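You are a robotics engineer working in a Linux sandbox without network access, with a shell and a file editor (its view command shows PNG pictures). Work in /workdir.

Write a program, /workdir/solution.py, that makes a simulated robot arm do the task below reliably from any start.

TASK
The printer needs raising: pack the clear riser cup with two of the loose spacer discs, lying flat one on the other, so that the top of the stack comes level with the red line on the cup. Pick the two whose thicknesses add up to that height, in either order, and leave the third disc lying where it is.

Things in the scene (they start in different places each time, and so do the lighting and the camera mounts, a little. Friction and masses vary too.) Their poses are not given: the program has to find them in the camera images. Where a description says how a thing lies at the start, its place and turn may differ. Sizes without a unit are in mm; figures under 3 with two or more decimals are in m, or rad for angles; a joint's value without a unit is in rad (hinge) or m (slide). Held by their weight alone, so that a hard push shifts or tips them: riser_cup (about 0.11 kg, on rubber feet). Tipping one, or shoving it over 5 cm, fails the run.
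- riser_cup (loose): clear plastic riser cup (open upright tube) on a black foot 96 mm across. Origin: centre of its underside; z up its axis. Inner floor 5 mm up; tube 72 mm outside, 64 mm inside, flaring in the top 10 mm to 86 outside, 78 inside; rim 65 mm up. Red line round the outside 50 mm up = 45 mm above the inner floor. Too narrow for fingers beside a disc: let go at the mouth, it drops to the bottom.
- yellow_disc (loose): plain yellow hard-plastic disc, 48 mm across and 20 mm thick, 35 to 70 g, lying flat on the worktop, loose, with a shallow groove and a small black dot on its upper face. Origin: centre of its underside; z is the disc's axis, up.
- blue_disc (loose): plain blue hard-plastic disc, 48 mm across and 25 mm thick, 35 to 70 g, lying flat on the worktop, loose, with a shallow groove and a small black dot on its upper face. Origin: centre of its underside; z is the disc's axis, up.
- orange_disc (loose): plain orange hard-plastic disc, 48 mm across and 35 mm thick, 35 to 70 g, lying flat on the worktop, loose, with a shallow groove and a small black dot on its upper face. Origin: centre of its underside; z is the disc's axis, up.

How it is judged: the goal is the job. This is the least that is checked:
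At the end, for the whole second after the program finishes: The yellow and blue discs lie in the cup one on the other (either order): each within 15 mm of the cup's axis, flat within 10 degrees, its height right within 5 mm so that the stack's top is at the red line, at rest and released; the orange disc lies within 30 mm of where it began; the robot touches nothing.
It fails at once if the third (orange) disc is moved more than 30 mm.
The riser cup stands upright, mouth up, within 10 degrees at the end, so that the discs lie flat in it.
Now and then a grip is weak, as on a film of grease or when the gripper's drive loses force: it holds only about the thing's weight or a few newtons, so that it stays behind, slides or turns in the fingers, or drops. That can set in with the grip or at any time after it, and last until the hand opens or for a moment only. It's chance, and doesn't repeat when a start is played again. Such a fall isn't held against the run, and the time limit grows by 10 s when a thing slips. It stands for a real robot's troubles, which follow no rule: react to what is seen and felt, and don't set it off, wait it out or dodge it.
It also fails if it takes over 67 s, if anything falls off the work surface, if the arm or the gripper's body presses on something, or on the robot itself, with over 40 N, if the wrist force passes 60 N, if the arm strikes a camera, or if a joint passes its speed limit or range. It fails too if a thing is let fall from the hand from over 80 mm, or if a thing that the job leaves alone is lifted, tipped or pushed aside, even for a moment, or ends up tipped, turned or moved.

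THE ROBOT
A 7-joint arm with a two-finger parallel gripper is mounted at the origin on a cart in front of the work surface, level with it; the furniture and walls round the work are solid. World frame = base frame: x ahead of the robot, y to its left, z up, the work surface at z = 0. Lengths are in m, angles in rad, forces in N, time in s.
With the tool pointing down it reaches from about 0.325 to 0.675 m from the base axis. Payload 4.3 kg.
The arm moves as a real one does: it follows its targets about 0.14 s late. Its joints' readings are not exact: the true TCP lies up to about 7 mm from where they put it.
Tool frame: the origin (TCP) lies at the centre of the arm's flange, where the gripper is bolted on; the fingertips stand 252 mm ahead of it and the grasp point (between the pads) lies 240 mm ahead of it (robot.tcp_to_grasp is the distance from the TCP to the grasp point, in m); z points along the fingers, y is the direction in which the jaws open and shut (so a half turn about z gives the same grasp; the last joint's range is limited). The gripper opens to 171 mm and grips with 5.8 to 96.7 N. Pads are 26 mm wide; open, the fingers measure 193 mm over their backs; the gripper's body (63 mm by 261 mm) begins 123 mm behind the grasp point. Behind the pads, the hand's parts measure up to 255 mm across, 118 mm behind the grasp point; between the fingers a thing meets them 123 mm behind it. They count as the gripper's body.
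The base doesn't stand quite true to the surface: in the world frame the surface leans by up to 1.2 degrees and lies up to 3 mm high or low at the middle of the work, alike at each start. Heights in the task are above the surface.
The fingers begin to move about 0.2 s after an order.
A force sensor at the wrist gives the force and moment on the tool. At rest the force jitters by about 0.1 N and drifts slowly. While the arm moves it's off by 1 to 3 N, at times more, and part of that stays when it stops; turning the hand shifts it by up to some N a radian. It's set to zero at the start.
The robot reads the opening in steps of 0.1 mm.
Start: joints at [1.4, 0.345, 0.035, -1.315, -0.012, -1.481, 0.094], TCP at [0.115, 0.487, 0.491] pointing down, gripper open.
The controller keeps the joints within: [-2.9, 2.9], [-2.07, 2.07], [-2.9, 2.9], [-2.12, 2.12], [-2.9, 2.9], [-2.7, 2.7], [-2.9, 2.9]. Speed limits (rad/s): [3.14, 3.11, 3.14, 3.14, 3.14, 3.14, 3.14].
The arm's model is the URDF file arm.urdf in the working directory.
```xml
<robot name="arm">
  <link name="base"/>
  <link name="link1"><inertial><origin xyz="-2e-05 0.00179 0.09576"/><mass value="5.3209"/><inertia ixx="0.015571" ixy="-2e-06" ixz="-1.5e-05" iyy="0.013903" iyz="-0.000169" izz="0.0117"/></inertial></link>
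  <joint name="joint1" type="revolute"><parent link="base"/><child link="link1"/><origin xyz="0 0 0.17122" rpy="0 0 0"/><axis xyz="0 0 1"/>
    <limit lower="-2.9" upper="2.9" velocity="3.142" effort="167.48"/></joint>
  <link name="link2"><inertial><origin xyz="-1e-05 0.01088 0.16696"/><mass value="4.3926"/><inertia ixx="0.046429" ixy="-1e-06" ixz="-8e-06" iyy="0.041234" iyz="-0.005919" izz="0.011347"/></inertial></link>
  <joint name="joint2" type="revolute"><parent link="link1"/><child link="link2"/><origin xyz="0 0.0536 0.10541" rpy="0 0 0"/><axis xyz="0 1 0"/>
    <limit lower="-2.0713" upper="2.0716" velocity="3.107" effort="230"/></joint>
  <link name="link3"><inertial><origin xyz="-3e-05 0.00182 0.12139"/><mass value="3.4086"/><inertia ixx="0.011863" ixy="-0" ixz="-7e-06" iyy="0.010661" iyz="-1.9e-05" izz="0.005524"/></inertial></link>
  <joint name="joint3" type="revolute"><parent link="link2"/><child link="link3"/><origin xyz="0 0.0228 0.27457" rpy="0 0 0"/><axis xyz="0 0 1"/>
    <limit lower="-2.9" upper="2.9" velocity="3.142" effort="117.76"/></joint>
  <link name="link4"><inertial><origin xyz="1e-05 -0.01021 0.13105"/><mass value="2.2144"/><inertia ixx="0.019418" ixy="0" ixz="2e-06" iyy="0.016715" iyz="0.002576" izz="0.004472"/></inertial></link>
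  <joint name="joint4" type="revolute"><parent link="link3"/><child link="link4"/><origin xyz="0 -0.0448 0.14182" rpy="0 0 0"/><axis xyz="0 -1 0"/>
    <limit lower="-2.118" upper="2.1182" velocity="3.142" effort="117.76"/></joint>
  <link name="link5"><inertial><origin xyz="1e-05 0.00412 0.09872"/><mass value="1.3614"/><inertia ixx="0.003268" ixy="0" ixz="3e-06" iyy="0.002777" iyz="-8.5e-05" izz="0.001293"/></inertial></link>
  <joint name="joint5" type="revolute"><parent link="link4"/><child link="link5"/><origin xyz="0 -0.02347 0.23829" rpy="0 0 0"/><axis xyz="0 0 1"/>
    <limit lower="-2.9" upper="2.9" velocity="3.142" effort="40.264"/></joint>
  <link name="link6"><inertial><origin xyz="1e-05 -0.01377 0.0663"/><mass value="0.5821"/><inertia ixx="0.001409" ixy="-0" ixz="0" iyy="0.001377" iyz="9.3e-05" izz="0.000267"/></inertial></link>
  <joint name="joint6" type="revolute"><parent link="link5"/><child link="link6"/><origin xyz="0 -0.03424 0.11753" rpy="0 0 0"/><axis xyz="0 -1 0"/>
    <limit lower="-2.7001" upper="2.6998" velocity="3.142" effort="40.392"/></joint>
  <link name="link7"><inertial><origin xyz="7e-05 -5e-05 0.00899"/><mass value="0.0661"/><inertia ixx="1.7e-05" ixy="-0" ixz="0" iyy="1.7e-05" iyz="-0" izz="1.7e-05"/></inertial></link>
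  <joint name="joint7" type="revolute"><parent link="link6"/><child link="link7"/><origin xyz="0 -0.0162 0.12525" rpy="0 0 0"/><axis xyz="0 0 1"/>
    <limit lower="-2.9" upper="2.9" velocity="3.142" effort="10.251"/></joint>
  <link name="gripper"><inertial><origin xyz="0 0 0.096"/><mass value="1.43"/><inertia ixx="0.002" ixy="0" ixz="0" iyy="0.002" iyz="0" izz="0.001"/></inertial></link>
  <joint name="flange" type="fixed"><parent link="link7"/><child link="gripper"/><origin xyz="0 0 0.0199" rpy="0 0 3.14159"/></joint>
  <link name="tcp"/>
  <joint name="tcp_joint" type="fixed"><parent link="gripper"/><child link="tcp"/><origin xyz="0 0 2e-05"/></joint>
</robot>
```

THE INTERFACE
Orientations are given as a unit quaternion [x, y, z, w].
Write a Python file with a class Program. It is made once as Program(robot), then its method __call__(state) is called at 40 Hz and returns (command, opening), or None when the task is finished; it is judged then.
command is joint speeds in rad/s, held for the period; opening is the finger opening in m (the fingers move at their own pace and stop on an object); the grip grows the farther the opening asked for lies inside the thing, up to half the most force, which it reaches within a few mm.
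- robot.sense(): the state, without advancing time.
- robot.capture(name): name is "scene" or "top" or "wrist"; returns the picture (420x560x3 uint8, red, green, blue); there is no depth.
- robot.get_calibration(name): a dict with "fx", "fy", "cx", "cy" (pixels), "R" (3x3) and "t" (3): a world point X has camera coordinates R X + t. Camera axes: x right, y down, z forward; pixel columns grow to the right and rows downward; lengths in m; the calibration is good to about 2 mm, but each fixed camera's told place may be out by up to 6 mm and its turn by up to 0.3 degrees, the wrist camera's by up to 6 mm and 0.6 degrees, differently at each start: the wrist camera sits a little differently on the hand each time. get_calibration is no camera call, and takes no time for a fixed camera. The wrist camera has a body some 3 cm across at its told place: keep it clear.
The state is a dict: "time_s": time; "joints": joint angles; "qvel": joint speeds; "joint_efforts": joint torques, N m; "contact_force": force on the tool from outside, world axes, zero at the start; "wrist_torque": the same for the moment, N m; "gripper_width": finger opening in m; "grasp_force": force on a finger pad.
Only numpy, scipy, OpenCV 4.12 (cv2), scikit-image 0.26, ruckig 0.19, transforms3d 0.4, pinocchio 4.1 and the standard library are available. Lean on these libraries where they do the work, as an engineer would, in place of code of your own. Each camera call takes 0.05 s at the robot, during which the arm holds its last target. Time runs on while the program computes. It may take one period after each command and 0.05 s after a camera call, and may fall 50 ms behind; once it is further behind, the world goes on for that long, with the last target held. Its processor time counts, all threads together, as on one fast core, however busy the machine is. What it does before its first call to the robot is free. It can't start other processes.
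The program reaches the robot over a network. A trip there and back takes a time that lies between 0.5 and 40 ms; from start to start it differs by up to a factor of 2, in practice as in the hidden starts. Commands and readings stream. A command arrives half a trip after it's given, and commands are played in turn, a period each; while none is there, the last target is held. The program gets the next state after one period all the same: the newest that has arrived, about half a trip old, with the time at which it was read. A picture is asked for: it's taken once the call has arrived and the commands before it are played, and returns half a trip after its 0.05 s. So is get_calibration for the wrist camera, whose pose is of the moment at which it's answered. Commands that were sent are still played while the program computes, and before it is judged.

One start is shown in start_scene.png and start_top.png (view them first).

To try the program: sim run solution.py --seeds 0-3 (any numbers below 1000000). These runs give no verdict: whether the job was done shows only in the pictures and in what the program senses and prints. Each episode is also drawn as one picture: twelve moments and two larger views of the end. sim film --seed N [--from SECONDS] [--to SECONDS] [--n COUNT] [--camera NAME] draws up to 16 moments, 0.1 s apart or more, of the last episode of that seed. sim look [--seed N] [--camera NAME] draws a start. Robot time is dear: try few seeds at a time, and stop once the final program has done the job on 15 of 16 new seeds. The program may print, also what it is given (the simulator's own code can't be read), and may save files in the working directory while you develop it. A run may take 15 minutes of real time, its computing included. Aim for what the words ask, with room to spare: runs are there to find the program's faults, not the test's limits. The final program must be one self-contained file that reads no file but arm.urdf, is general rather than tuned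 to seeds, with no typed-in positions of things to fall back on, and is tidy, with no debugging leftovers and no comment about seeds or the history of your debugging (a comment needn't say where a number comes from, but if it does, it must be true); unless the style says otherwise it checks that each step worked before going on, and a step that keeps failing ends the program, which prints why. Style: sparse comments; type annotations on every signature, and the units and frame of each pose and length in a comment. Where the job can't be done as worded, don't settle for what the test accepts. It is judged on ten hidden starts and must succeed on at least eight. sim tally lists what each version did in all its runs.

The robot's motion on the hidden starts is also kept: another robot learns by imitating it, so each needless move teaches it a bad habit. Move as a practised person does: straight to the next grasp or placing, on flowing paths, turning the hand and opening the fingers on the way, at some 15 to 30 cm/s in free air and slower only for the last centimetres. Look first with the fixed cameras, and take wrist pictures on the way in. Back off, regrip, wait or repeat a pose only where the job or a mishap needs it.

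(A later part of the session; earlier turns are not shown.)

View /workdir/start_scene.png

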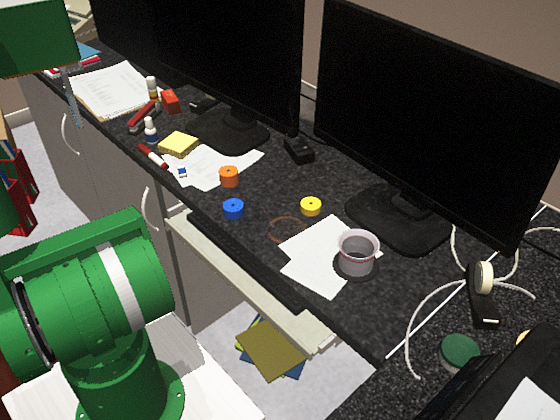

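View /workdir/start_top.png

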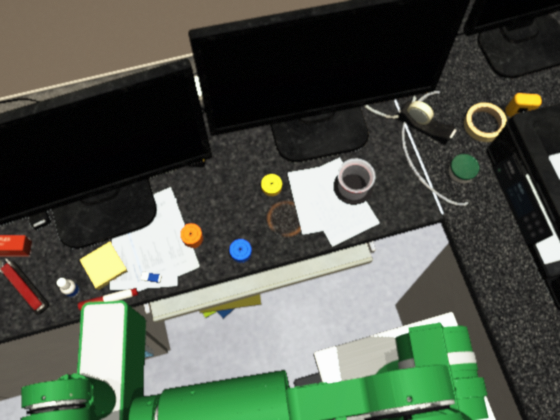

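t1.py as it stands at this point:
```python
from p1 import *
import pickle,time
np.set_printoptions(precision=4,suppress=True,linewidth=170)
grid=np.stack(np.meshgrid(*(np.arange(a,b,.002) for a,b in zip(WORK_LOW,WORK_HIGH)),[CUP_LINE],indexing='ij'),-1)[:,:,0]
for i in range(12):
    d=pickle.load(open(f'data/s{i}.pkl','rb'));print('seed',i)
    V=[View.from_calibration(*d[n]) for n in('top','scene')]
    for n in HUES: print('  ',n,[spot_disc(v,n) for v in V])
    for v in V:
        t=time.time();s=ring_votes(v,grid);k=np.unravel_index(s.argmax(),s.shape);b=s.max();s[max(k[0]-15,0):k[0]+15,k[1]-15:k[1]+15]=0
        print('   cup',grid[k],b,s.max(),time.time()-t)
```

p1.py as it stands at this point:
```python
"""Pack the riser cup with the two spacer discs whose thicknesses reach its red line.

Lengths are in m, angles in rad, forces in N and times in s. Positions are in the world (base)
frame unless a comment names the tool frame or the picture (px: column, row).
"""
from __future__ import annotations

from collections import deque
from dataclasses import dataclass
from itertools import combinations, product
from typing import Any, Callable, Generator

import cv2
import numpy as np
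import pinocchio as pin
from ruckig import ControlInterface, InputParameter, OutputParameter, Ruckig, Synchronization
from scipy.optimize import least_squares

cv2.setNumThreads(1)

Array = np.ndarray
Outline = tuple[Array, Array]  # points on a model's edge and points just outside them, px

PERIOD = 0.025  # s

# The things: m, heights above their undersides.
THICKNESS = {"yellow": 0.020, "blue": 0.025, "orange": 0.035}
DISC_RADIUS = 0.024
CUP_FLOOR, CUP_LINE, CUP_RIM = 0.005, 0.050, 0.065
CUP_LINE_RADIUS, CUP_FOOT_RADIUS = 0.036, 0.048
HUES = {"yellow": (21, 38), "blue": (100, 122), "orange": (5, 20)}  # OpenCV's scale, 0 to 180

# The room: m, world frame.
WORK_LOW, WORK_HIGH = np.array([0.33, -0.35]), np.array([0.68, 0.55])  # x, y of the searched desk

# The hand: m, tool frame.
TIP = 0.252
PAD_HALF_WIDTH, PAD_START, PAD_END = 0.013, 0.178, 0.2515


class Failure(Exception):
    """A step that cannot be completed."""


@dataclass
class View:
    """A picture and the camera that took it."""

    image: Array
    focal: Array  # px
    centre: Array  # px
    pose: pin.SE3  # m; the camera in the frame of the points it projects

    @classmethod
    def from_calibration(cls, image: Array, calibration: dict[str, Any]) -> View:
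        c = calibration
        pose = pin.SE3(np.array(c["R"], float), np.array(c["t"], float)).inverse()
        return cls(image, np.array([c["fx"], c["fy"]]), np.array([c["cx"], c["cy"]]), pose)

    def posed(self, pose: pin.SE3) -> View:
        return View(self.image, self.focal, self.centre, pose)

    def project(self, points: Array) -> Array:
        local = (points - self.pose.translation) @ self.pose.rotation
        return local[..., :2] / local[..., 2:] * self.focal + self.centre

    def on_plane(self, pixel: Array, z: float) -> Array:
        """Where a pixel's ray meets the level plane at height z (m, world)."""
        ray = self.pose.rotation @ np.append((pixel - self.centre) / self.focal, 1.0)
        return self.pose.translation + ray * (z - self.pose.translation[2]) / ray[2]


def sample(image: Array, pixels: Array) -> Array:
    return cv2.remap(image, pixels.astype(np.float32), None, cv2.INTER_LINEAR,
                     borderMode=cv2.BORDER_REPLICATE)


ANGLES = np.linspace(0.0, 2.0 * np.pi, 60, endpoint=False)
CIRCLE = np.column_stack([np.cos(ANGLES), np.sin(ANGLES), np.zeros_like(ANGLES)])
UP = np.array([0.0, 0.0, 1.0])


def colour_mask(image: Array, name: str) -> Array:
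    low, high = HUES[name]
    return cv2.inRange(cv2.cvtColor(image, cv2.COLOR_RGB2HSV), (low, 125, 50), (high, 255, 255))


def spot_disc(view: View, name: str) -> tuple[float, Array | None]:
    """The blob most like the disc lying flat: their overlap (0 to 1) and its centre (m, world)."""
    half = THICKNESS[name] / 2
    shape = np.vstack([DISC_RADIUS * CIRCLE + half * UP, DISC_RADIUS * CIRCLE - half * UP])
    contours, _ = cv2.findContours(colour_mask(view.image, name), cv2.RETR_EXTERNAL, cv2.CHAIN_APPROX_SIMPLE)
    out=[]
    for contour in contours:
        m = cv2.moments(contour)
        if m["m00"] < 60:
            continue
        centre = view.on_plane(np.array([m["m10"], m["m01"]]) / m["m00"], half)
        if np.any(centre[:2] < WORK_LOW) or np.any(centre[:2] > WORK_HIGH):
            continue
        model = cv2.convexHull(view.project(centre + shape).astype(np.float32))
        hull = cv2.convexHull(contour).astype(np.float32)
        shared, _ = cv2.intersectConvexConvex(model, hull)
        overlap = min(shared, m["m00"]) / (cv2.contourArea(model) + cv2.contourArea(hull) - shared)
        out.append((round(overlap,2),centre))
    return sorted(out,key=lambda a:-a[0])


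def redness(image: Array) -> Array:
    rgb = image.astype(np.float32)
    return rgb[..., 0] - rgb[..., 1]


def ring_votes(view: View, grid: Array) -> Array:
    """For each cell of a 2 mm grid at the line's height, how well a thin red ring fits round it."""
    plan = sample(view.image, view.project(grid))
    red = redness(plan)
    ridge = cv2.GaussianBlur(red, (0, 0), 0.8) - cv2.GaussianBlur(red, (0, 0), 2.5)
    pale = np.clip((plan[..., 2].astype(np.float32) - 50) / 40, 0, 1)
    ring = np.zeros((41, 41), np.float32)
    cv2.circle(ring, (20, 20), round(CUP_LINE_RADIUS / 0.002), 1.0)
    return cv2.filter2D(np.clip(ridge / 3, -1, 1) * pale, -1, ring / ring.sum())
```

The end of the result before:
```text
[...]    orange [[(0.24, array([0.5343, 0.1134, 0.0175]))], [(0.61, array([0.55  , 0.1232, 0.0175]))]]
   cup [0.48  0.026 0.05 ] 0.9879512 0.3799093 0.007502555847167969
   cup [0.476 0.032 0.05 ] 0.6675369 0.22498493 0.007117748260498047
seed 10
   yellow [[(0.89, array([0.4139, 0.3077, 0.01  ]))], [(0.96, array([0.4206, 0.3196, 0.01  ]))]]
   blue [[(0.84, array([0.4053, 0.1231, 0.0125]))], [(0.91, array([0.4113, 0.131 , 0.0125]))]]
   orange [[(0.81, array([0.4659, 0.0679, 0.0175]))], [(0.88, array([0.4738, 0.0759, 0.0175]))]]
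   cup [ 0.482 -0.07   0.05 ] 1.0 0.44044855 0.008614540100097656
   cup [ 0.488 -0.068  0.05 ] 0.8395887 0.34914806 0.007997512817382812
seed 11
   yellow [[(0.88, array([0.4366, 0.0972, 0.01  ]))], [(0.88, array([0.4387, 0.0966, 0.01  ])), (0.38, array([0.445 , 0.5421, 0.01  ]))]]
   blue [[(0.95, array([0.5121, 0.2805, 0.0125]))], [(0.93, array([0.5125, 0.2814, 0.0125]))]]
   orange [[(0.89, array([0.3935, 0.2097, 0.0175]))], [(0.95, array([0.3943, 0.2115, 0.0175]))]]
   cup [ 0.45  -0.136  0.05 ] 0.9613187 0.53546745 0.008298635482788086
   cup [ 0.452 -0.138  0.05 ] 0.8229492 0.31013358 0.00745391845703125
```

```bash
cd /workdir; cat > t2.py <<'E'
from p1 import *
import p1,pickle
for i in range(12):
    d=pickle.load(open(f'data/s{i}.pkl','rb'))
    V=[View.from_calibration(*d[n]) for n in('top','scene')]
    for v in V:
        h=cv2.cvtColor(v.image,cv2.COLOR_RGB2HSV);s=f'{i} '
        for n in ['yellow','orange','blue','ring']:
            if n=='ring': P=np.array([.465,.125,0])+.05*CIRCLE
            else:
                c=spot_disc(v,n)[0][1];P=np.vstack([c+.021*CIRCLE+c[2]*UP*k for k in(-1,1)])
            m=np.zeros(h.shape[:2],'u1');cv2.fillConvexPoly(m,cv2.convexHull(v.project(P).round().astype('i4')),1)
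            px=h[(m>0)&(h[...,1]>100)&(h[...,2]>50)]
            if len(px): s+=f'| {n[0]} '+' '.join(k+'/'.join(str(int(x)) for x in np.percentile(px[:,j],[10,50,90])) for j,k in enumerate('HSV'))
        print(s)
E
python t2.py
```

```text
0 | y H25/29/29 S190/193/203 V233/254/254| o H11/17/18 S202/211/221 V176/254/255| b H108/108/109 S201/209/210 V131/217/224| r H11/13/17 S111/155/221 V83/142/254
0 | y H23/27/29 S153/168/179 V153/251/255| o H9/12/17 S177/183/193 V164/252/255| b H109/110/112 S161/189/197 V106/203/232| r H9/10/16 S112/182/191 V106/170/255
1 | y H27/29/30 S191/193/202 V236/254/254| o H11/17/18 S209/211/224 V166/253/254| b H107/107/109 S177/202/204 V117/220/227| r H11/14/17 S117/209/214 V79/238/254
1 | y H22/29/30 S154/170/197 V186/255/255| o H10/11/17 S189/204/216 V175/244/255| b H107/108/110 S191/201/217 V107/167/235| r H10/11/16 S126/199/216 V88/193/255
2 | y H23/28/28 S200/203/211 V210/252/254| o H11/17/18 S188/213/221 V162/253/254| b H109/109/110 S195/205/208 V121/210/220| r H12/13/14 S106/124/145 V72/87/106
2 | y H22/26/28 S176/184/203 V127/247/255| o H9/11/15 S195/210/229 V128/171/255| b H110/110/111 S194/204/216 V82/168/214| r H10/13/15 S107/124/149 V65/82/100
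3 | y H24/28/28 S186/190/197 V235/253/254| o H10/17/17 S157/205/215 V171/254/255| b H108/108/109 S181/193/197 V132/220/227| r H12/13/17 S106/129/207 V80/101/254
3 | y H22/27/29 S166/177/199 V133/253/255| o H9/12/17 S184/198/224 V145/254/255| b H109/109/111 S192/205/222 V85/184/225| r H10/15/17 S117/187/212 V96/254/255
4 | y H29/30/30 S154/190/197 V207/252/253| o H13/20/21 S196/205/213 V149/250/252| b H105/106/108 S195/198/205 V165/243/247| r H13/13/14 S104/126/147 V88/108/131
4 | y H21/30/30 S148/159/179 V153/252/255| o H8/10/18 S178/185/201 V131/173/254| b H107/109/111 S161/187/196 V96/212/245| r H11/12/14 S104/119/136 V97/120/137
5 | y H30/30/30 S177/182/194 V215/252/253| o H12/20/22 S199/203/219 V138/251/252| b H106/106/109 S161/192/198 V152/244/247| r H12/13/108 S112/149/195 V93/128/246
5 | y H21/30/30 S156/169/205 V134/251/255| o H9/13/19 S189/204/220 V136/233/255| b H107/108/111 S193/201/225 V85/238/251| r H12/107/110 S119/197/210 V86/188/249
6 | y H29/30/30 S164/169/185 V211/251/252| o H13/23/24 S179/183/196 V171/251/252| b H107/108/111 S156/175/179 V150/245/248| r H12/22/24 S109/179/185 V119/245/252
6 | y H21/29/30 S154/165/192 V173/252/255| o H10/15/20 S182/192/203 V173/244/255| b H109/110/113 S165/191/197 V108/233/247| r H9/10/13 S108/185/202 V98/141/189
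7 | y H29/30/30 S181/185/196 V218/252/253| o H11/20/21 S190/206/221 V121/252/253| b H107/107/110 S194/198/205 V181/243/247| r H11/19/108 S122/198/215 V95/225/252
7 | y H22/29/30 S155/170/189 V124/250/255| o H9/13/19 S179/186/196 V127/238/255| b H109/110/113 S160/192/198 V86/227/248| r H9/12/21 S125/184/196 V94/139/254
8 | y H27/30/30 S155/182/196 V199/253/254| o H12/21/22 S206/208/225 V165/251/252| b H107/107/108 S188/193/198 V153/227/233| r H12/13/14 S107/131/156 V82/106/135
8 | y H21/30/30 S148/158/184 V179/252/255| o H9/12/20 S185/196/207 V166/213/255| b H109/109/111 S141/177/192 V88/181/224| r H12/15/30 S108/141/162 V97/135/255
9 | y H28/30/30 S174/180/190 V180/252/253| o H10/19/24 S180/188/224 V103/243/253| b H105/106/109 S161/166/179 V190/242/247| r H13/13/14 S104/125/146 V85/104/124
9 | y H21/27/29 S168/185/205 V118/249/255| o H10/17/19 S184/192/214 V133/252/255| b H109/110/111 S196/205/217 V81/203/236| r H10/12/14 S104/124/163 V76/99/122
10 | y H27/29/29 S183/185/192 V238/254/254| o H10/15/16 S153/198/201 V185/253/254| b H108/109/111 S150/171/175 V154/221/227| r H11/13/109 S109/160/199 V89/184/252
10 | y H23/28/30 S155/163/183 V209/254/255| o H9/11/14 S182/188/197 V190/249/255| b H109/110/112 S153/175/184 V130/200/219| r H9/14/111 S150/183/192 V130/212/255
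11 | y H25/29/30 S189/195/204 V207/254/254| o H11/14/15 S215/217/225 V164/251/253| b H108/108/110 S203/206/210 V138/234/239| r H12/26/29 S111/193/200 V79/237/254
11 | y H23/29/30 S138/156/201 V189/255/255| o H10/11/16 S183/203/217 V162/228/255| b H107/109/111 S172/189/211 V129/232/254| r H12/28/30 S119/146/193 V92/254/255
```

```bash
cd /workdir; python - <<'E'
s=open('p1.py').read()
a=s.index('def colour_mask');
s=s[:a].replace('''HUES = {"yellow": (21, 38), "blue": (100, 122), "orange": (5, 20)}  # OpenCV's scale, 0 to 180
''','''HUES = {"yellow": (5, 38), "blue": (100, 122), "orange": (5, 38)}  # OpenCV's scale, 0 to 180
ORANGE_SHADE_HUE = 17  # a lit orange face can look yellow, its shaded side stays under this hue
''')+'''def blobs(image: Array, name: str) -> list[Array]:
    """Contours (px) of the patches that have the named disc's colour."""
    low, high = HUES[name]
    hsv = cv2.cvtColor(image, cv2.COLOR_RGB2HSV)
    mask = cv2.inRange(hsv, (low, 130, 50 if name == "blue" else 100), (high, 255, 255))
    mask = cv2.morphologyEx(mask, cv2.MORPH_OPEN, cv2.getStructuringElement(cv2.MORPH_ELLIPSE, (5, 5)))
    found = []
    for contour in cv2.findContours(mask, cv2.RETR_EXTERNAL, cv2.CHAIN_APPROX_SIMPLE)[0]:
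        if cv2.contourArea(contour) < 60:
            continue
        x, y, w, h = cv2.boundingRect(contour)
        hues = hsv[y:y + h, x:x + w, 0][mask[y:y + h, x:x + w] > 0]
        if (np.percentile(hues, 10) < ORANGE_SHADE_HUE) == (name == "orange"):
            found.append(contour)
    return found


def spot_disc(view: View, name: str) -> tuple[float, Array]:
    """The blob most like the disc lying flat: their overlap (0 to 1) and its centre (m, world)."""
    half = THICKNESS[name] / 2
    shape = np.vstack([DISC_RADIUS * CIRCLE + half * UP, DISC_RADIUS * CIRCLE - half * UP])
    best = (0.0, np.zeros(3))
    for contour in blobs(view.image, name):
        m = cv2.moments(contour)
        centre = view.on_plane(np.array([m["m10"], m["m01"]]) / m["m00"], half)
        if np.any(centre[:2] < WORK_LOW) or np.any(centre[:2] > WORK_HIGH):
            continue
        model = cv2.convexHull(view.project(centre + shape).astype(np.float32))
        hull = cv2.convexHull(contour).astype(np.float32)
        shared, _ = cv2.intersectConvexConvex(model, hull)
        overlap = min(shared, m["m00"]) / (cv2.contourArea(model) + cv2.contourArea(hull) - shared)
        if overlap > best[0]:
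            best = (overlap, centre)
    return best


'''+s[s.index('def redness'):]
open('p1.py','w').write(s)
E
python t1.py | grep -v cup | sed 's/array//g' | cut -c1-150 | awk 'NR%1==0' | head -50
cat > p2.py <<'E'


def hand_rotation(yaw: float, tilt: float) -> Array:
    """Tool axes in the world: fingers down, swung by tilt towards the camera's side, then yawed."""
    return pin.rpy.rpyToMatrix(np.pi, -tilt, yaw)


def flange_pose(hand: Array) -> pin.SE3:
    """The TCP for a hand pose: fingertip centre x, y, z (m, world), yaw and tilt (rad)."""
    rotation = hand_rotation(hand[3], hand[4])
    return pin.SE3(rotation, hand[:3] - TIP * rotation[:, 2])


class Axes:
    """A group of coordinates that glide together, jerk-limited, to a goal that may change."""

    def __init__(self, start: Array, acceleration: Array) -> None:
        self.generator = Ruckig(len(start), PERIOD)
        self.input, self.output = InputParameter(len(start)), OutputParameter(len(start))
        self.input.synchronization = Synchronization.Phase
        self.input.current_position = list(start)
        self.input.max_acceleration = list(acceleration)
        self.input.max_jerk = list(6.0 * acceleration)
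        self.position = np.array(start)
        self.time_left = 0.0

    def aim(self, goal: Array, speed: Array | None = None) -> None:
        self.input.control_interface = ControlInterface.Position
        self.input.target_position = list(goal)
        if speed is not None:
            self.input.max_velocity = list(speed)
        self.time_left = np.inf

    def brake(self) -> None:
        if self.time_left > 0.0:
            self.input.control_interface = ControlInterface.Velocity

    def advance(self) -> None:
        if self.time_left > 0.0:
            self.generator.update(self.input, self.output)
            self.output.pass_to_input(self.input)
            self.position = np.array(self.output.new_position)
            self.time_left = max(0.0, self.output.trajectory.duration - self.output.time)


class Arm:
    """Turns goals for the hand pose into joint speeds. Height moves apart from the rest, so that
    lifting, crossing and lowering can overlap in one curve."""

    def __init__(self) -> None:
        self.model = pin.buildModelFromUrdf("arm.urdf")
        self.data = self.model.createData()
        self.frame = self.model.getFrameId("tcp")

    def start(self, joints: Array) -> None:
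        self.joints = np.array(joints)
        tcp = self.tcp(joints)
        x, y, z = tcp.act(TIP * UP)
        _, pitch, yaw = pin.rpy.matrixToRpy(tcp.rotation)
        self.across = Axes(np.array([x, y, yaw, -pitch]), np.array([0.7, 0.7, 3.0, 1.5]))
        self.height = Axes(np.array([z]), np.array([0.7]))

    def tcp(self, joints: Array) -> pin.SE3:
        pin.framesForwardKinematics(self.model, self.data, np.asarray(joints))
        return self.data.oMf[self.frame].copy()

    @property
    def hand(self) -> Array:
        return np.insert(self.across.position, 2, self.height.position)

    @property
    def moving(self) -> bool:
        return self.across.time_left > 0.0 or self.height.time_left > 0.0

    def cross_to(self, hand: Array) -> None:
        way = np.abs(hand[:2] - self.hand[:2])
        share = np.maximum(way / (np.linalg.norm(way) + 1e-9), 0.3)
        self.across.aim(np.delete(hand, 2), np.append(0.28 * share, [1.2, 0.5]))

    def level_to(self, z: float, speed: float = 0.2) -> None:
        self.height.aim(np.array([z]), np.array([speed]))

    def step(self) -> Array:
        """Joint speeds (rad/s) for the next period."""
        if not self.moving:
            return np.zeros(7)
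        self.across.advance()
        self.height.advance()
        goal, joints = flange_pose(self.hand), self.joints.copy()
        for _ in range(3):
            error = pin.log6(self.tcp(joints).actInv(goal)).vector
            jacobian = pin.computeFrameJacobian(self.model, self.data, joints, self.frame)
            eased = jacobian * np.array([1, 1, 0.05, 1, 1, 1, 1])
            joints += eased.T @ np.linalg.solve(eased @ jacobian.T + 1e-5 * np.eye(6), error)
            joints = np.clip(joints, self.model.lowerPositionLimit + 0.03, self.model.upperPositionLimit - 0.03)
        speeds = (joints - self.joints) / PERIOD
        speeds /= max(1.0, np.abs(speeds).max() / 2.2)
        self.joints += speeds * PERIOD
        return speeds
E
cat > ex.py <<'E'

import pickle
class Program:
    def __init__(s,robot):
        s.arm=Arm(); s.r=robot; s.g=s.run(); s.open=0.171; s.log=[]; s.pics=[]
    def __call__(s,st):
        s.st=st
        try: next(s.g)
        except StopIteration:
            pickle.dump((s.log,s.pics),open(f'/workdir/data/ex_{s.key}.pkl','wb')); print('key',s.key); return None
        v=s.arm.step(); s.log.append((st,s.arm.joints.copy(),s.arm.hand,s.open)); return v,s.open
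    def pic(s,tag,n='wrist'):
        t0=s.r.sense()['time_s'];im=s.r.capture(n);st=s.r.sense();s.pics.append((tag,n,im,s.cal[n],t0,st))
        return View.from_calibration(im,s.cal[n])
    def wait(s,t):
        for _ in range(int(t/PERIOD)): yield
    def done(s,t=0.5):
        while s.arm.moving: yield
        yield from s.wait(t)
    def run(s):
        a=s.arm;a.start(s.st['joints'])
        s.cal={n:s.r.get_calibration(n) for n in('top','scene','wrist')};s.key=hash(s.cal['top']['t'][0])%100000
        V=[s.pic('start',n) for n in('top','scene')];s.pic('start')
        grid=np.stack(np.meshgrid(*(np.arange(a,b,.002) for a,b in zip(WORK_LOW,WORK_HIGH)),[CUP_LINE],indexing='ij'),-1)[:,:,0]
        cup=np.mean([grid.reshape(-1,3)[ring_votes(v,grid).argmax()] for v in V],0)
        for n,tilt in (('yellow',0.15),('blue',0.3)):
            d=spot_disc(V[0],n)[1]; print(n,d,'cup',cup)
            a.cross_to(np.r_[d,0,tilt]);a.level_to(0.1,0.1);s.open=0.08;yield
            while a.across.time_left>0.7: yield
            s.pic(n+' mv1')
            while a.across.time_left>0.3: yield
            s.pic(n+' mv2')
            yield from s.done();s.pic(n+' st100')
            a.level_to(0.03);yield from s.wait(0.4);s.pic(n+' mv3');yield from s.done();s.pic(n+' st30')
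            a.level_to(-0.01,0.012);yield from s.wait(.4);f0=s.st['contact_force'][2]
            while a.moving and s.st['contact_force'][2]-f0<3: yield
            print('touch',a.tcp(s.st['joints']).act(TIP*UP)-0.013*np.sin(tilt)*UP,a.hand)
            a.level_to(a.tcp(s.st['joints']).act(TIP*UP)[2]+0.005);yield from s.done(.3);s.pic(n+' st5')
            s.open=0.035;yield from s.wait(1.0);s.pic(n+' grip')
            a.level_to(0.1);yield from s.done(0)
            a.cross_to(np.r_[cup,0.0 if cup[0]>0.48 or tilt<.2 else -1.0,tilt]);yield
            while a.across.time_left>0.45: yield
            s.pic(n+' cmv1')
            yield from s.done();s.pic(n+' c100')
            a.level_to(0.08);yield from s.done();s.pic(n+' c80')
            s.open=0.07;yield from s.wait(.8);s.pic(n+' rel')
            a.level_to(0.1);yield from s.done(.2);s.pic(n+' up');s.pic('up','scene');s.pic('up','top')
E
cat p1.py p2.py ex.py > explore.py; sim run explore.py --seeds 0-1
```

```text
seed 0
   yellow [(0.9411582083349377, ([0.4988, 0.3289, 0.01  ])), (0.884863862584869, ([0.4975, 0.3375, 0.01  ]))]
   blue [(0.9736829680372089, ([0.5367, 0.2081, 0.0125])), (0.9017009999419843, ([0.5356, 0.2155, 0.0125]))]
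   orange [(0.8784747193748784, ([0.4938, 0.0924, 0.0175])), (0.8900469456950876, ([0.4928, 0.0974, 0.0175]))]
seed 1
   yellow [(0.9520758793122781, ([0.4401, 0.3383, 0.01  ])), (0.8884745865198075, ([0.4468, 0.3362, 0.01  ]))]
   blue [(0.8049527981261633, ([0.5397, 0.3701, 0.0125])), (0.8351155053949385, ([0.5469, 0.3693, 0.0125]))]
   orange [(0.9182733925852482, ([0.4341, 0.1476, 0.0175])), (0.9556979519301768, ([0.441 , 0.1441, 0.0175]))]
seed 2
   yellow [(0.9363946043549043, ([0.5437, 0.1584, 0.01  ])), (0.9057979880988237, ([0.535 , 0.1664, 0.01  ]))]
   blue [(0.9357274779339239, ([0.5692, 0.273 , 0.0125])), (0.9337617054680138, ([0.5614, 0.2826, 0.0125]))]
   orange [(0.8117865622082951, ([0.4594, 0.3763, 0.0175])), (0.7820675082740982, ([0.4523, 0.3894, 0.0175]))]
seed 3
   yellow [(0.94362970759064, ([0.452 , 0.2055, 0.01  ])), (0.9135880337066663, ([0.4493, 0.2136, 0.01  ]))]
   blue [(0.8616003052137002, ([0.4107, 0.3505, 0.0125])), (0.8339260121021376, ([0.409 , 0.3583, 0.0125]))]
   orange [(0.7880611334882377, ([0.4456, 0.0671, 0.0175])), (0.8628369615866448, ([0.4443, 0.0758, 0.0175]))]
seed 4
   yellow [(0.7121580369087498, ([0.5279, 0.0131, 0.01  ])), (0.8157591023562439, ([0.533 , 0.0147, 0.01  ]))]
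   blue [(0.9513603041592813, ([0.4983, 0.3202, 0.0125])), (0.8801588614205712, ([0.5013, 0.3271, 0.0125]))]
   orange [(0.7929361838469525, ([0.436 , 0.3647, 0.0175])), (0.7779455060857684, ([0.4373, 0.3744, 0.0175]))]
seed 5
   yellow [(0.9544454421482095, ([0.4933, 0.316 , 0.01  ])), (0.8929864256525577, ([0.4947, 0.3223, 0.01  ]))]
   blue [(0.7358157133225782, ([0.4638, 0.0818, 0.0125])), (0.8388295237795785, ([0.4679, 0.085 , 0.0125]))]
   orange [(0.9504963119121995, ([0.4261, 0.2137, 0.0175])), (0.905524947574129, ([0.4276, 0.2196, 0.0175]))]
seed 6
   yellow [(0.9566825167915116, ([0.5167, 0.2263, 0.01  ])), (0.0, ([0., 0., 0.]))]
   blue [(0.830933141426316, ([0.5387, 0.116 , 0.0125])), (0.7708257261204556, ([0.5435, 0.1274, 0.0125]))]
   orange [(0.9438022835984857, ([0.4497, 0.1685, 0.0175])), (0.49012125340229534, ([0.4757, 0.1987, 0.0175]))]
seed 7
   yellow [(0.9586580649060661, ([0.517 , 0.2296, 0.01  ])), (0.8998470045566881, ([0.5113, 0.2325, 0.01  ]))]
   blue [(0.9586606246581968, ([0.4346, 0.1726, 0.0125])), (0.8850273276343229, ([0.4294, 0.176 , 0.0125]))]
   orange [(0.8318432237113281, ([0.489 , 0.1013, 0.0175])), (0.8870444469785423, ([0.4835, 0.1029, 0.0175]))]
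seed 8
   yellow [(0.7876036344795416, ([0.414, 0.065, 0.01 ])), (0.8366844719798787, ([0.4213, 0.0692, 0.01  ]))]
   blue [(0.9335382287611476, ([0.4598, 0.3254, 0.0125])), (0.8287713129210358, ([0.4653, 0.3314, 0.0125]))]
   orange [(0.9347999994199824, ([0.4747, 0.2083, 0.0175])), (0.9513601293697851, ([0.4802, 0.2148, 0.0175]))]
seed 9
   yellow [(0.8541800130901761, ([0.4838, 0.3503, 0.01  ])), (0.7860874022429414, ([0.4761, 0.365 , 0.01  ]))]
   blue [(0.962315055189491, ([0.4126, 0.2611, 0.0125])), (0.9393923815266066, ([0.4054, 0.2725, 0.0125]))]
   orange [(0.8640471976759738, ([0.5486, 0.106 , 0.0175])), (0.5721294723859564, ([0.5514, 0.1235, 0.0175]))]
seed 10
   yellow [(0.9098535083306684, ([0.4141, 0.3076, 0.01  ])), (0.9705057486754377, ([0.4205, 0.3196, 0.01  ]))]
   blue [(0.8132627021188866, ([0.4053, 0.1231, 0.0125])), (0.8918696485384969, ([0.4115, 0.1312, 0.0125]))]
   orange [(0.7929417605744679, ([0.4657, 0.0681, 0.0175])), (0.8796100532553681, ([0.4737, 0.0758, 0.0175]))]
seed 11
   yellow [(0.8703610103944104, ([0.4363, 0.0974, 0.01  ])), (0.8601167316648348, ([0.4385, 0.0969, 0.01  ]))]
   blue [(0.9539958172990365, ([0.5121, 0.2803, 0.0125])), (0.9352278535855273, ([0.5125, 0.2813, 0.0125]))]
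   orange [(0.9436330899593185, ([0.3945, 0.2097, 0.0175])), (0.9355320417787977, ([0.3943, 0.2118, 0.0175]))]
seed 0: ran (28.77 s, 0.05 s of it while the program computed)
  peaks (forces smoothed over 0.04 s; joint_speed as a share of its limit): {'wrist_N': 22.56, 'joint_speed': 0.27}
  printed:
    yellow [0.49881784 0.32889896 0.01      ] cup [ 0.425 -0.049  0.05 ]
    touch [0.49943641 0.32896756 0.00907563] [4.98817838e-01 3.28898956e-01 8.74142698e-03 1.42868878e-16
     1.50000000e-01]
    blue [0.53672027 0.20803676 0.0125    ] cup [ 0.425 -0.049  0.05 ]
    touch [0.53724879 0.20832905 0.00737648] [5.36720272e-01 2.08036763e-01 9.04142698e-03 1.72084569e-16
     3.00000000e-01]
    key 84768
seed 1: ran (28.57 s)
  peaks (forces smoothed over 0.04 s; joint_speed as a share of its limit): {'wrist_N': 22.15, 'joint_speed': 0.24}
  printed:
    yellow [0.44006695 0.33831646 0.01      ] cup [0.494 0.025 0.05 ]
    touch [0.44047443 0.3387617  0.00935942] [4.40066945e-01 3.38316456e-01 9.04142698e-03 2.55273270e-16
     1.50000000e-01]
    blue [0.53974993 0.37003393 0.0125    ] cup [0.494 0.025 0.05 ]
    touch [0.54022993 0.37033344 0.00960386] [ 5.39749934e-01  3.70033929e-01  1.11414270e-02 -1.51961776e-16
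      3.00000000e-01]
    key 97248
seed 0 drawn, picture: /workdir/pics/film_14_0.png
seed 1 drawn, picture: /workdir/pics/film_14_1.png
2 run
```

View /workdir/pics/film_14_0.png

```bash
cd /workdir; cat > v2.py <<'E'
import numpy as np,pickle,cv2
np.set_printoptions(precision=4,suppress=True,linewidth=170)
for k,o in(('84768','o.png'),('97248','o2.png')):
    log,pics=pickle.load(open(f'data/ex_{k}.pkl','rb'))
    T=[]
    for tag,n,im,*_ in pics:
        if n=='wrist' and tag!='start':
            t=im[40:320,160:460].copy();cv2.putText(t,tag,(5,15),0,.5,(255,0,255),1);T.append(t)
    cv2.imwrite(o,np.vstack([np.hstack(T[i:i+6]) for i in range(0,24,6)])[...,::-1])
ch=[i for i in range(1,len(log)) if log[i][3]!=log[i-1][3]]
for c in ch[:2]:
    for i in range(c-1,c+30): s=log[i][0];print(round(s['time_s'],3),log[i][3],s['gripper_width'],round(s['grasp_force'],1),s['contact_force'])
print([ (round(l[0]['time_s'],2),l[0]['gripper_width']) for l in log[:60:5]])
print([(p[0],round(p[4],4),round(p[5]['time_s'],4)) for p in pics])
E
python v2.py
```

View /workdir/o.png

View /workdir/o2.png

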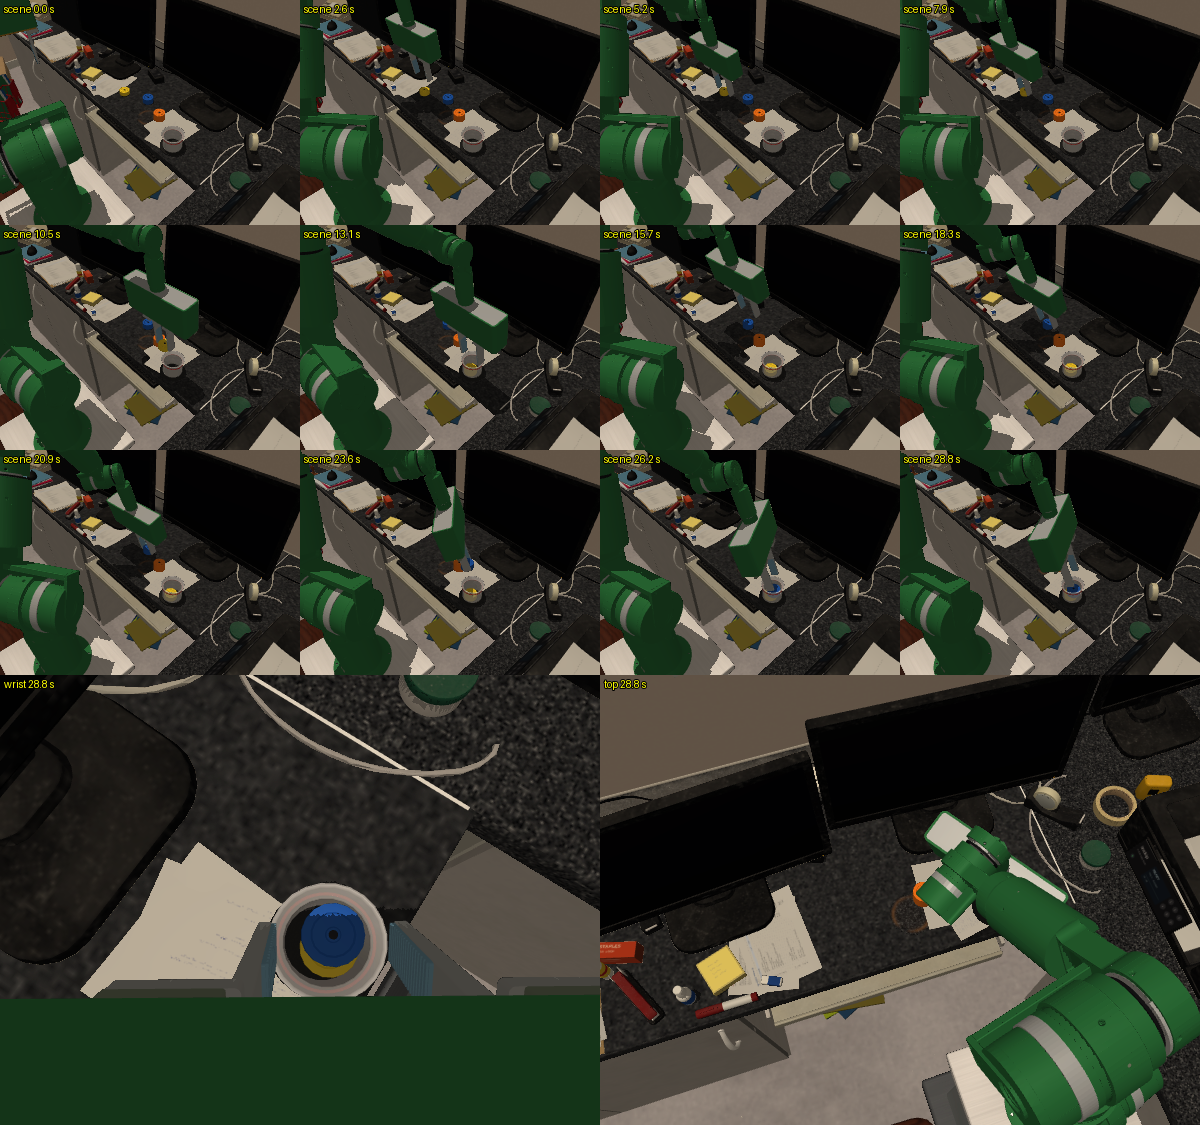

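```text
6.55 0.08 0.080068 0.0 [-3.6637  0.2136 -0.328 ]
6.575 0.035 0.080068 0.0 [-4.0061  0.2959 -0.0932]
6.658 0.035 0.080068 0.0 [-3.7397  0.0388 -0.3054]
6.683 0.035 0.080068 0.0 [-3.8272 -0.0543 -0.357 ]
6.708 0.035 0.080068 0.0 [-3.9391 -0.1003  0.148 ]
6.733 0.035 0.080068 0.0 [-3.8201 -0.1138 -0.0285]
6.758 0.035 0.080068 0.0 [-3.6354  0.2208 -0.0205]
6.783 0.035 0.080068 0.0 [-3.7793  0.1187 -0.3152]
6.808 0.035 0.080068 0.0 [-3.5402  0.3533 -0.5161]
6.833 0.035 0.080068 0.0 [-3.6663  0.1349 -0.5414]
6.858 0.035 0.07903199999999999 0.0 [-3.585   0.4481 -0.2931]
6.883 0.035 0.07696 0.0 [-3.5141  0.2343 -0.2263]
6.908 0.035 0.074444 0.0 [-3.786   0.1003 -0.2726]
6.933 0.035 0.07148399999999999 0.0 [-3.841   0.2346 -0.4222]
6.958 0.035 0.06837599999999999 0.0 [-3.8089  0.3619 -0.2439]
6.983 0.035 0.06512 0.0 [-3.6632  0.0634 -0.4607]
7.008 0.035 0.061716 0.0 [-3.5988 -0.0792 -0.2438]
7.033 0.035 0.058311999999999996 0.0 [-3.4133  0.1347 -0.3475]
7.058 0.035 0.054908 0.0 [-3.6408  0.2041 -0.3392]
7.083 0.035 0.051503999999999994 0.0 [-3.4299  0.0176  0.0231]
7.108 0.035 0.0481 0.4 [-3.5265 -0.0991  0.0576]
7.133 0.035 0.047063999999999995 48.4 [-3.655   0.2623 -0.6043]
7.158 0.035 0.046916 48.3 [-3.538   0.1341 -0.9549]
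7.183 0.035 0.046916 48.3 [-3.7633 -0.0758 -0.5678]
7.208 0.035 0.046916 48.3 [-3.5945 -0.0945 -0.6135]
7.233 0.035 0.046916 48.3 [-3.5559 -0.0119 -0.6323]
7.258 0.035 0.046916 48.3 [-3.6333  0.0728 -0.725 ]
7.283 0.035 0.046916 48.3 [-3.4186  0.0848 -0.7258]
7.308 0.035 0.046916 48.3 [-3.542   0.2366 -0.4796]
7.333 0.035 0.046916 48.3 [-3.6183  0.1741 -0.8509]
7.358 0.035 0.046916 48.3 [-3.7363  0.0117 -0.6231]
11.917 0.035 0.046916 48.3 [-3.8288  0.1547 -0.7096]
11.942 0.07 0.046916 48.3 [-3.6275  0.0149 -0.7188]
12.017 0.07 0.046916 48.3 [-3.532   0.055  -0.6422]
12.042 0.07 0.046916 48.3 [-3.2944 -0.0617 -0.7062]
12.067 0.07 0.046916 48.3 [-3.5165 -0.2274 -0.6943]
12.092 0.07 0.046916 48.3 [-3.4358 -0.0127 -0.6733]
12.117 0.07 0.046916 48.3 [-3.5931  0.0523 -0.6228]
12.142 0.07 0.046916 48.3 [-3.7418  0.0802 -0.7865]
12.167 0.07 0.046916 48.3 [-3.6801 -0.0219 -0.7453]
12.192 0.07 0.046916 48.3 [-3.579   0.0967 -0.6882]
12.217 0.07 0.047951999999999995 0.0 [-3.4946 -0.0193 -0.2985]
12.242 0.07 0.050024 0.0 [-3.503   0.055   0.0561]
12.267 0.07 0.052539999999999996 0.0 [-3.5529  0.0146 -0.4275]
12.292 0.07 0.055499999999999994 0.0 [-3.4275  0.1689  0.0241]
12.317 0.07 0.058608 0.0 [-3.6258  0.0905 -0.202 ]
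12.342 0.07 0.061863999999999995 0.0 [-3.5601 -0.0336 -0.3329]
12.367 0.07 0.06512 0.0 [-3.6312  0.1092 -0.2954]
12.392 0.07 0.06704399999999999 0.0 [-3.3642 -0.0421 -0.3128]
12.417 0.07 0.068228 0.0 [-3.5319 -0.1658 -0.1098]
12.442 0.07 0.068968 0.0 [-3.4081 -0.0164 -0.0824]
12.467 0.07 0.069412 0.0 [-3.4985  0.0514 -0.0968]
12.492 0.07 0.06970799999999999 0.0 [-3.5073  0.0726 -0.026 ]
12.517 0.07 0.069856 0.0 [-3.6426  0.1346 -0.1514]
12.542 0.07 0.069856 0.0 [-3.6347  0.0482 -0.3292]
12.567 0.07 0.069856 0.0 [-3.5023 -0.0044 -0.1765]
12.592 0.07 0.070004 0.0 [-3.5117  0.3476 -0.1595]
12.617 0.07 0.070004 0.0 [-3.4585  0.0046 -0.0425]
12.642 0.07 0.070004 0.0 [-3.7127 -0.0105 -0.2005]
12.667 0.07 0.070004 0.0 [-3.6285  0.062  -0.2234]
12.692 0.07 0.070004 0.0 [-3.6366  0.205   0.0531]
12.717 0.07 0.070004 0.0 [-3.6571  0.0725 -0.1382]
[(0.0, 0.170792), (0.28, 0.170792), (0.41, 0.16783199999999998), (0.53, 0.15244), (0.66, 0.13541999999999998), (0.78, 0.118104), (0.91, 0.10078799999999999), (1.03, 0.084212), (1.16, 0.08036399999999999), (1.28, 0.080068), (1.47, 0.080068), (1.59, 0.080068)]
[('start', 0.0, 0.0583), ('start', 0.0583, 0.1083), ('start', 0.1083, 0.1583), ('yellow mv1', 1.2833, 1.3417), ('yellow mv2', 1.7417, 1.7917), ('yellow st100', 2.5917, 2.65), ('yellow mv3', 3.05, 3.1), ('yellow st30', 4.025, 4.075), ('yellow st5', 6.575, 6.6333), ('yellow grip', 7.6333, 7.6833), ('yellow cmv1', 9.8333, 9.8833), ('yellow c100', 10.8333, 10.8917), ('yellow c80', 11.9417, 11.9917), ('yellow rel', 12.7917, 12.85), ('yellow up', 13.6, 13.65), ('up', 13.65, 13.7), ('up', 13.7, 13.7583), ('blue mv1', 14.8833, 14.9333), ('blue mv2', 15.3333, 15.3833), ('blue st100', 16.1833, 16.2417), ('blue mv3', 16.6417, 16.6917), ('blue st30', 17.6167, 17.6667), ('blue st5', 19.9917, 20.05), ('blue grip', 21.05, 21.1), ('blue cmv1', 23.35, 23.4083), ('blue c100', 24.3583, 24.4083), ('blue c80', 25.4583, 25.5083), ('blue rel', 26.3083, 26.3667), ('blue up', 27.1167, 27.1667), ('up', 27.1667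, 27.2167), ('up', 27.2167, 27.275)]
```

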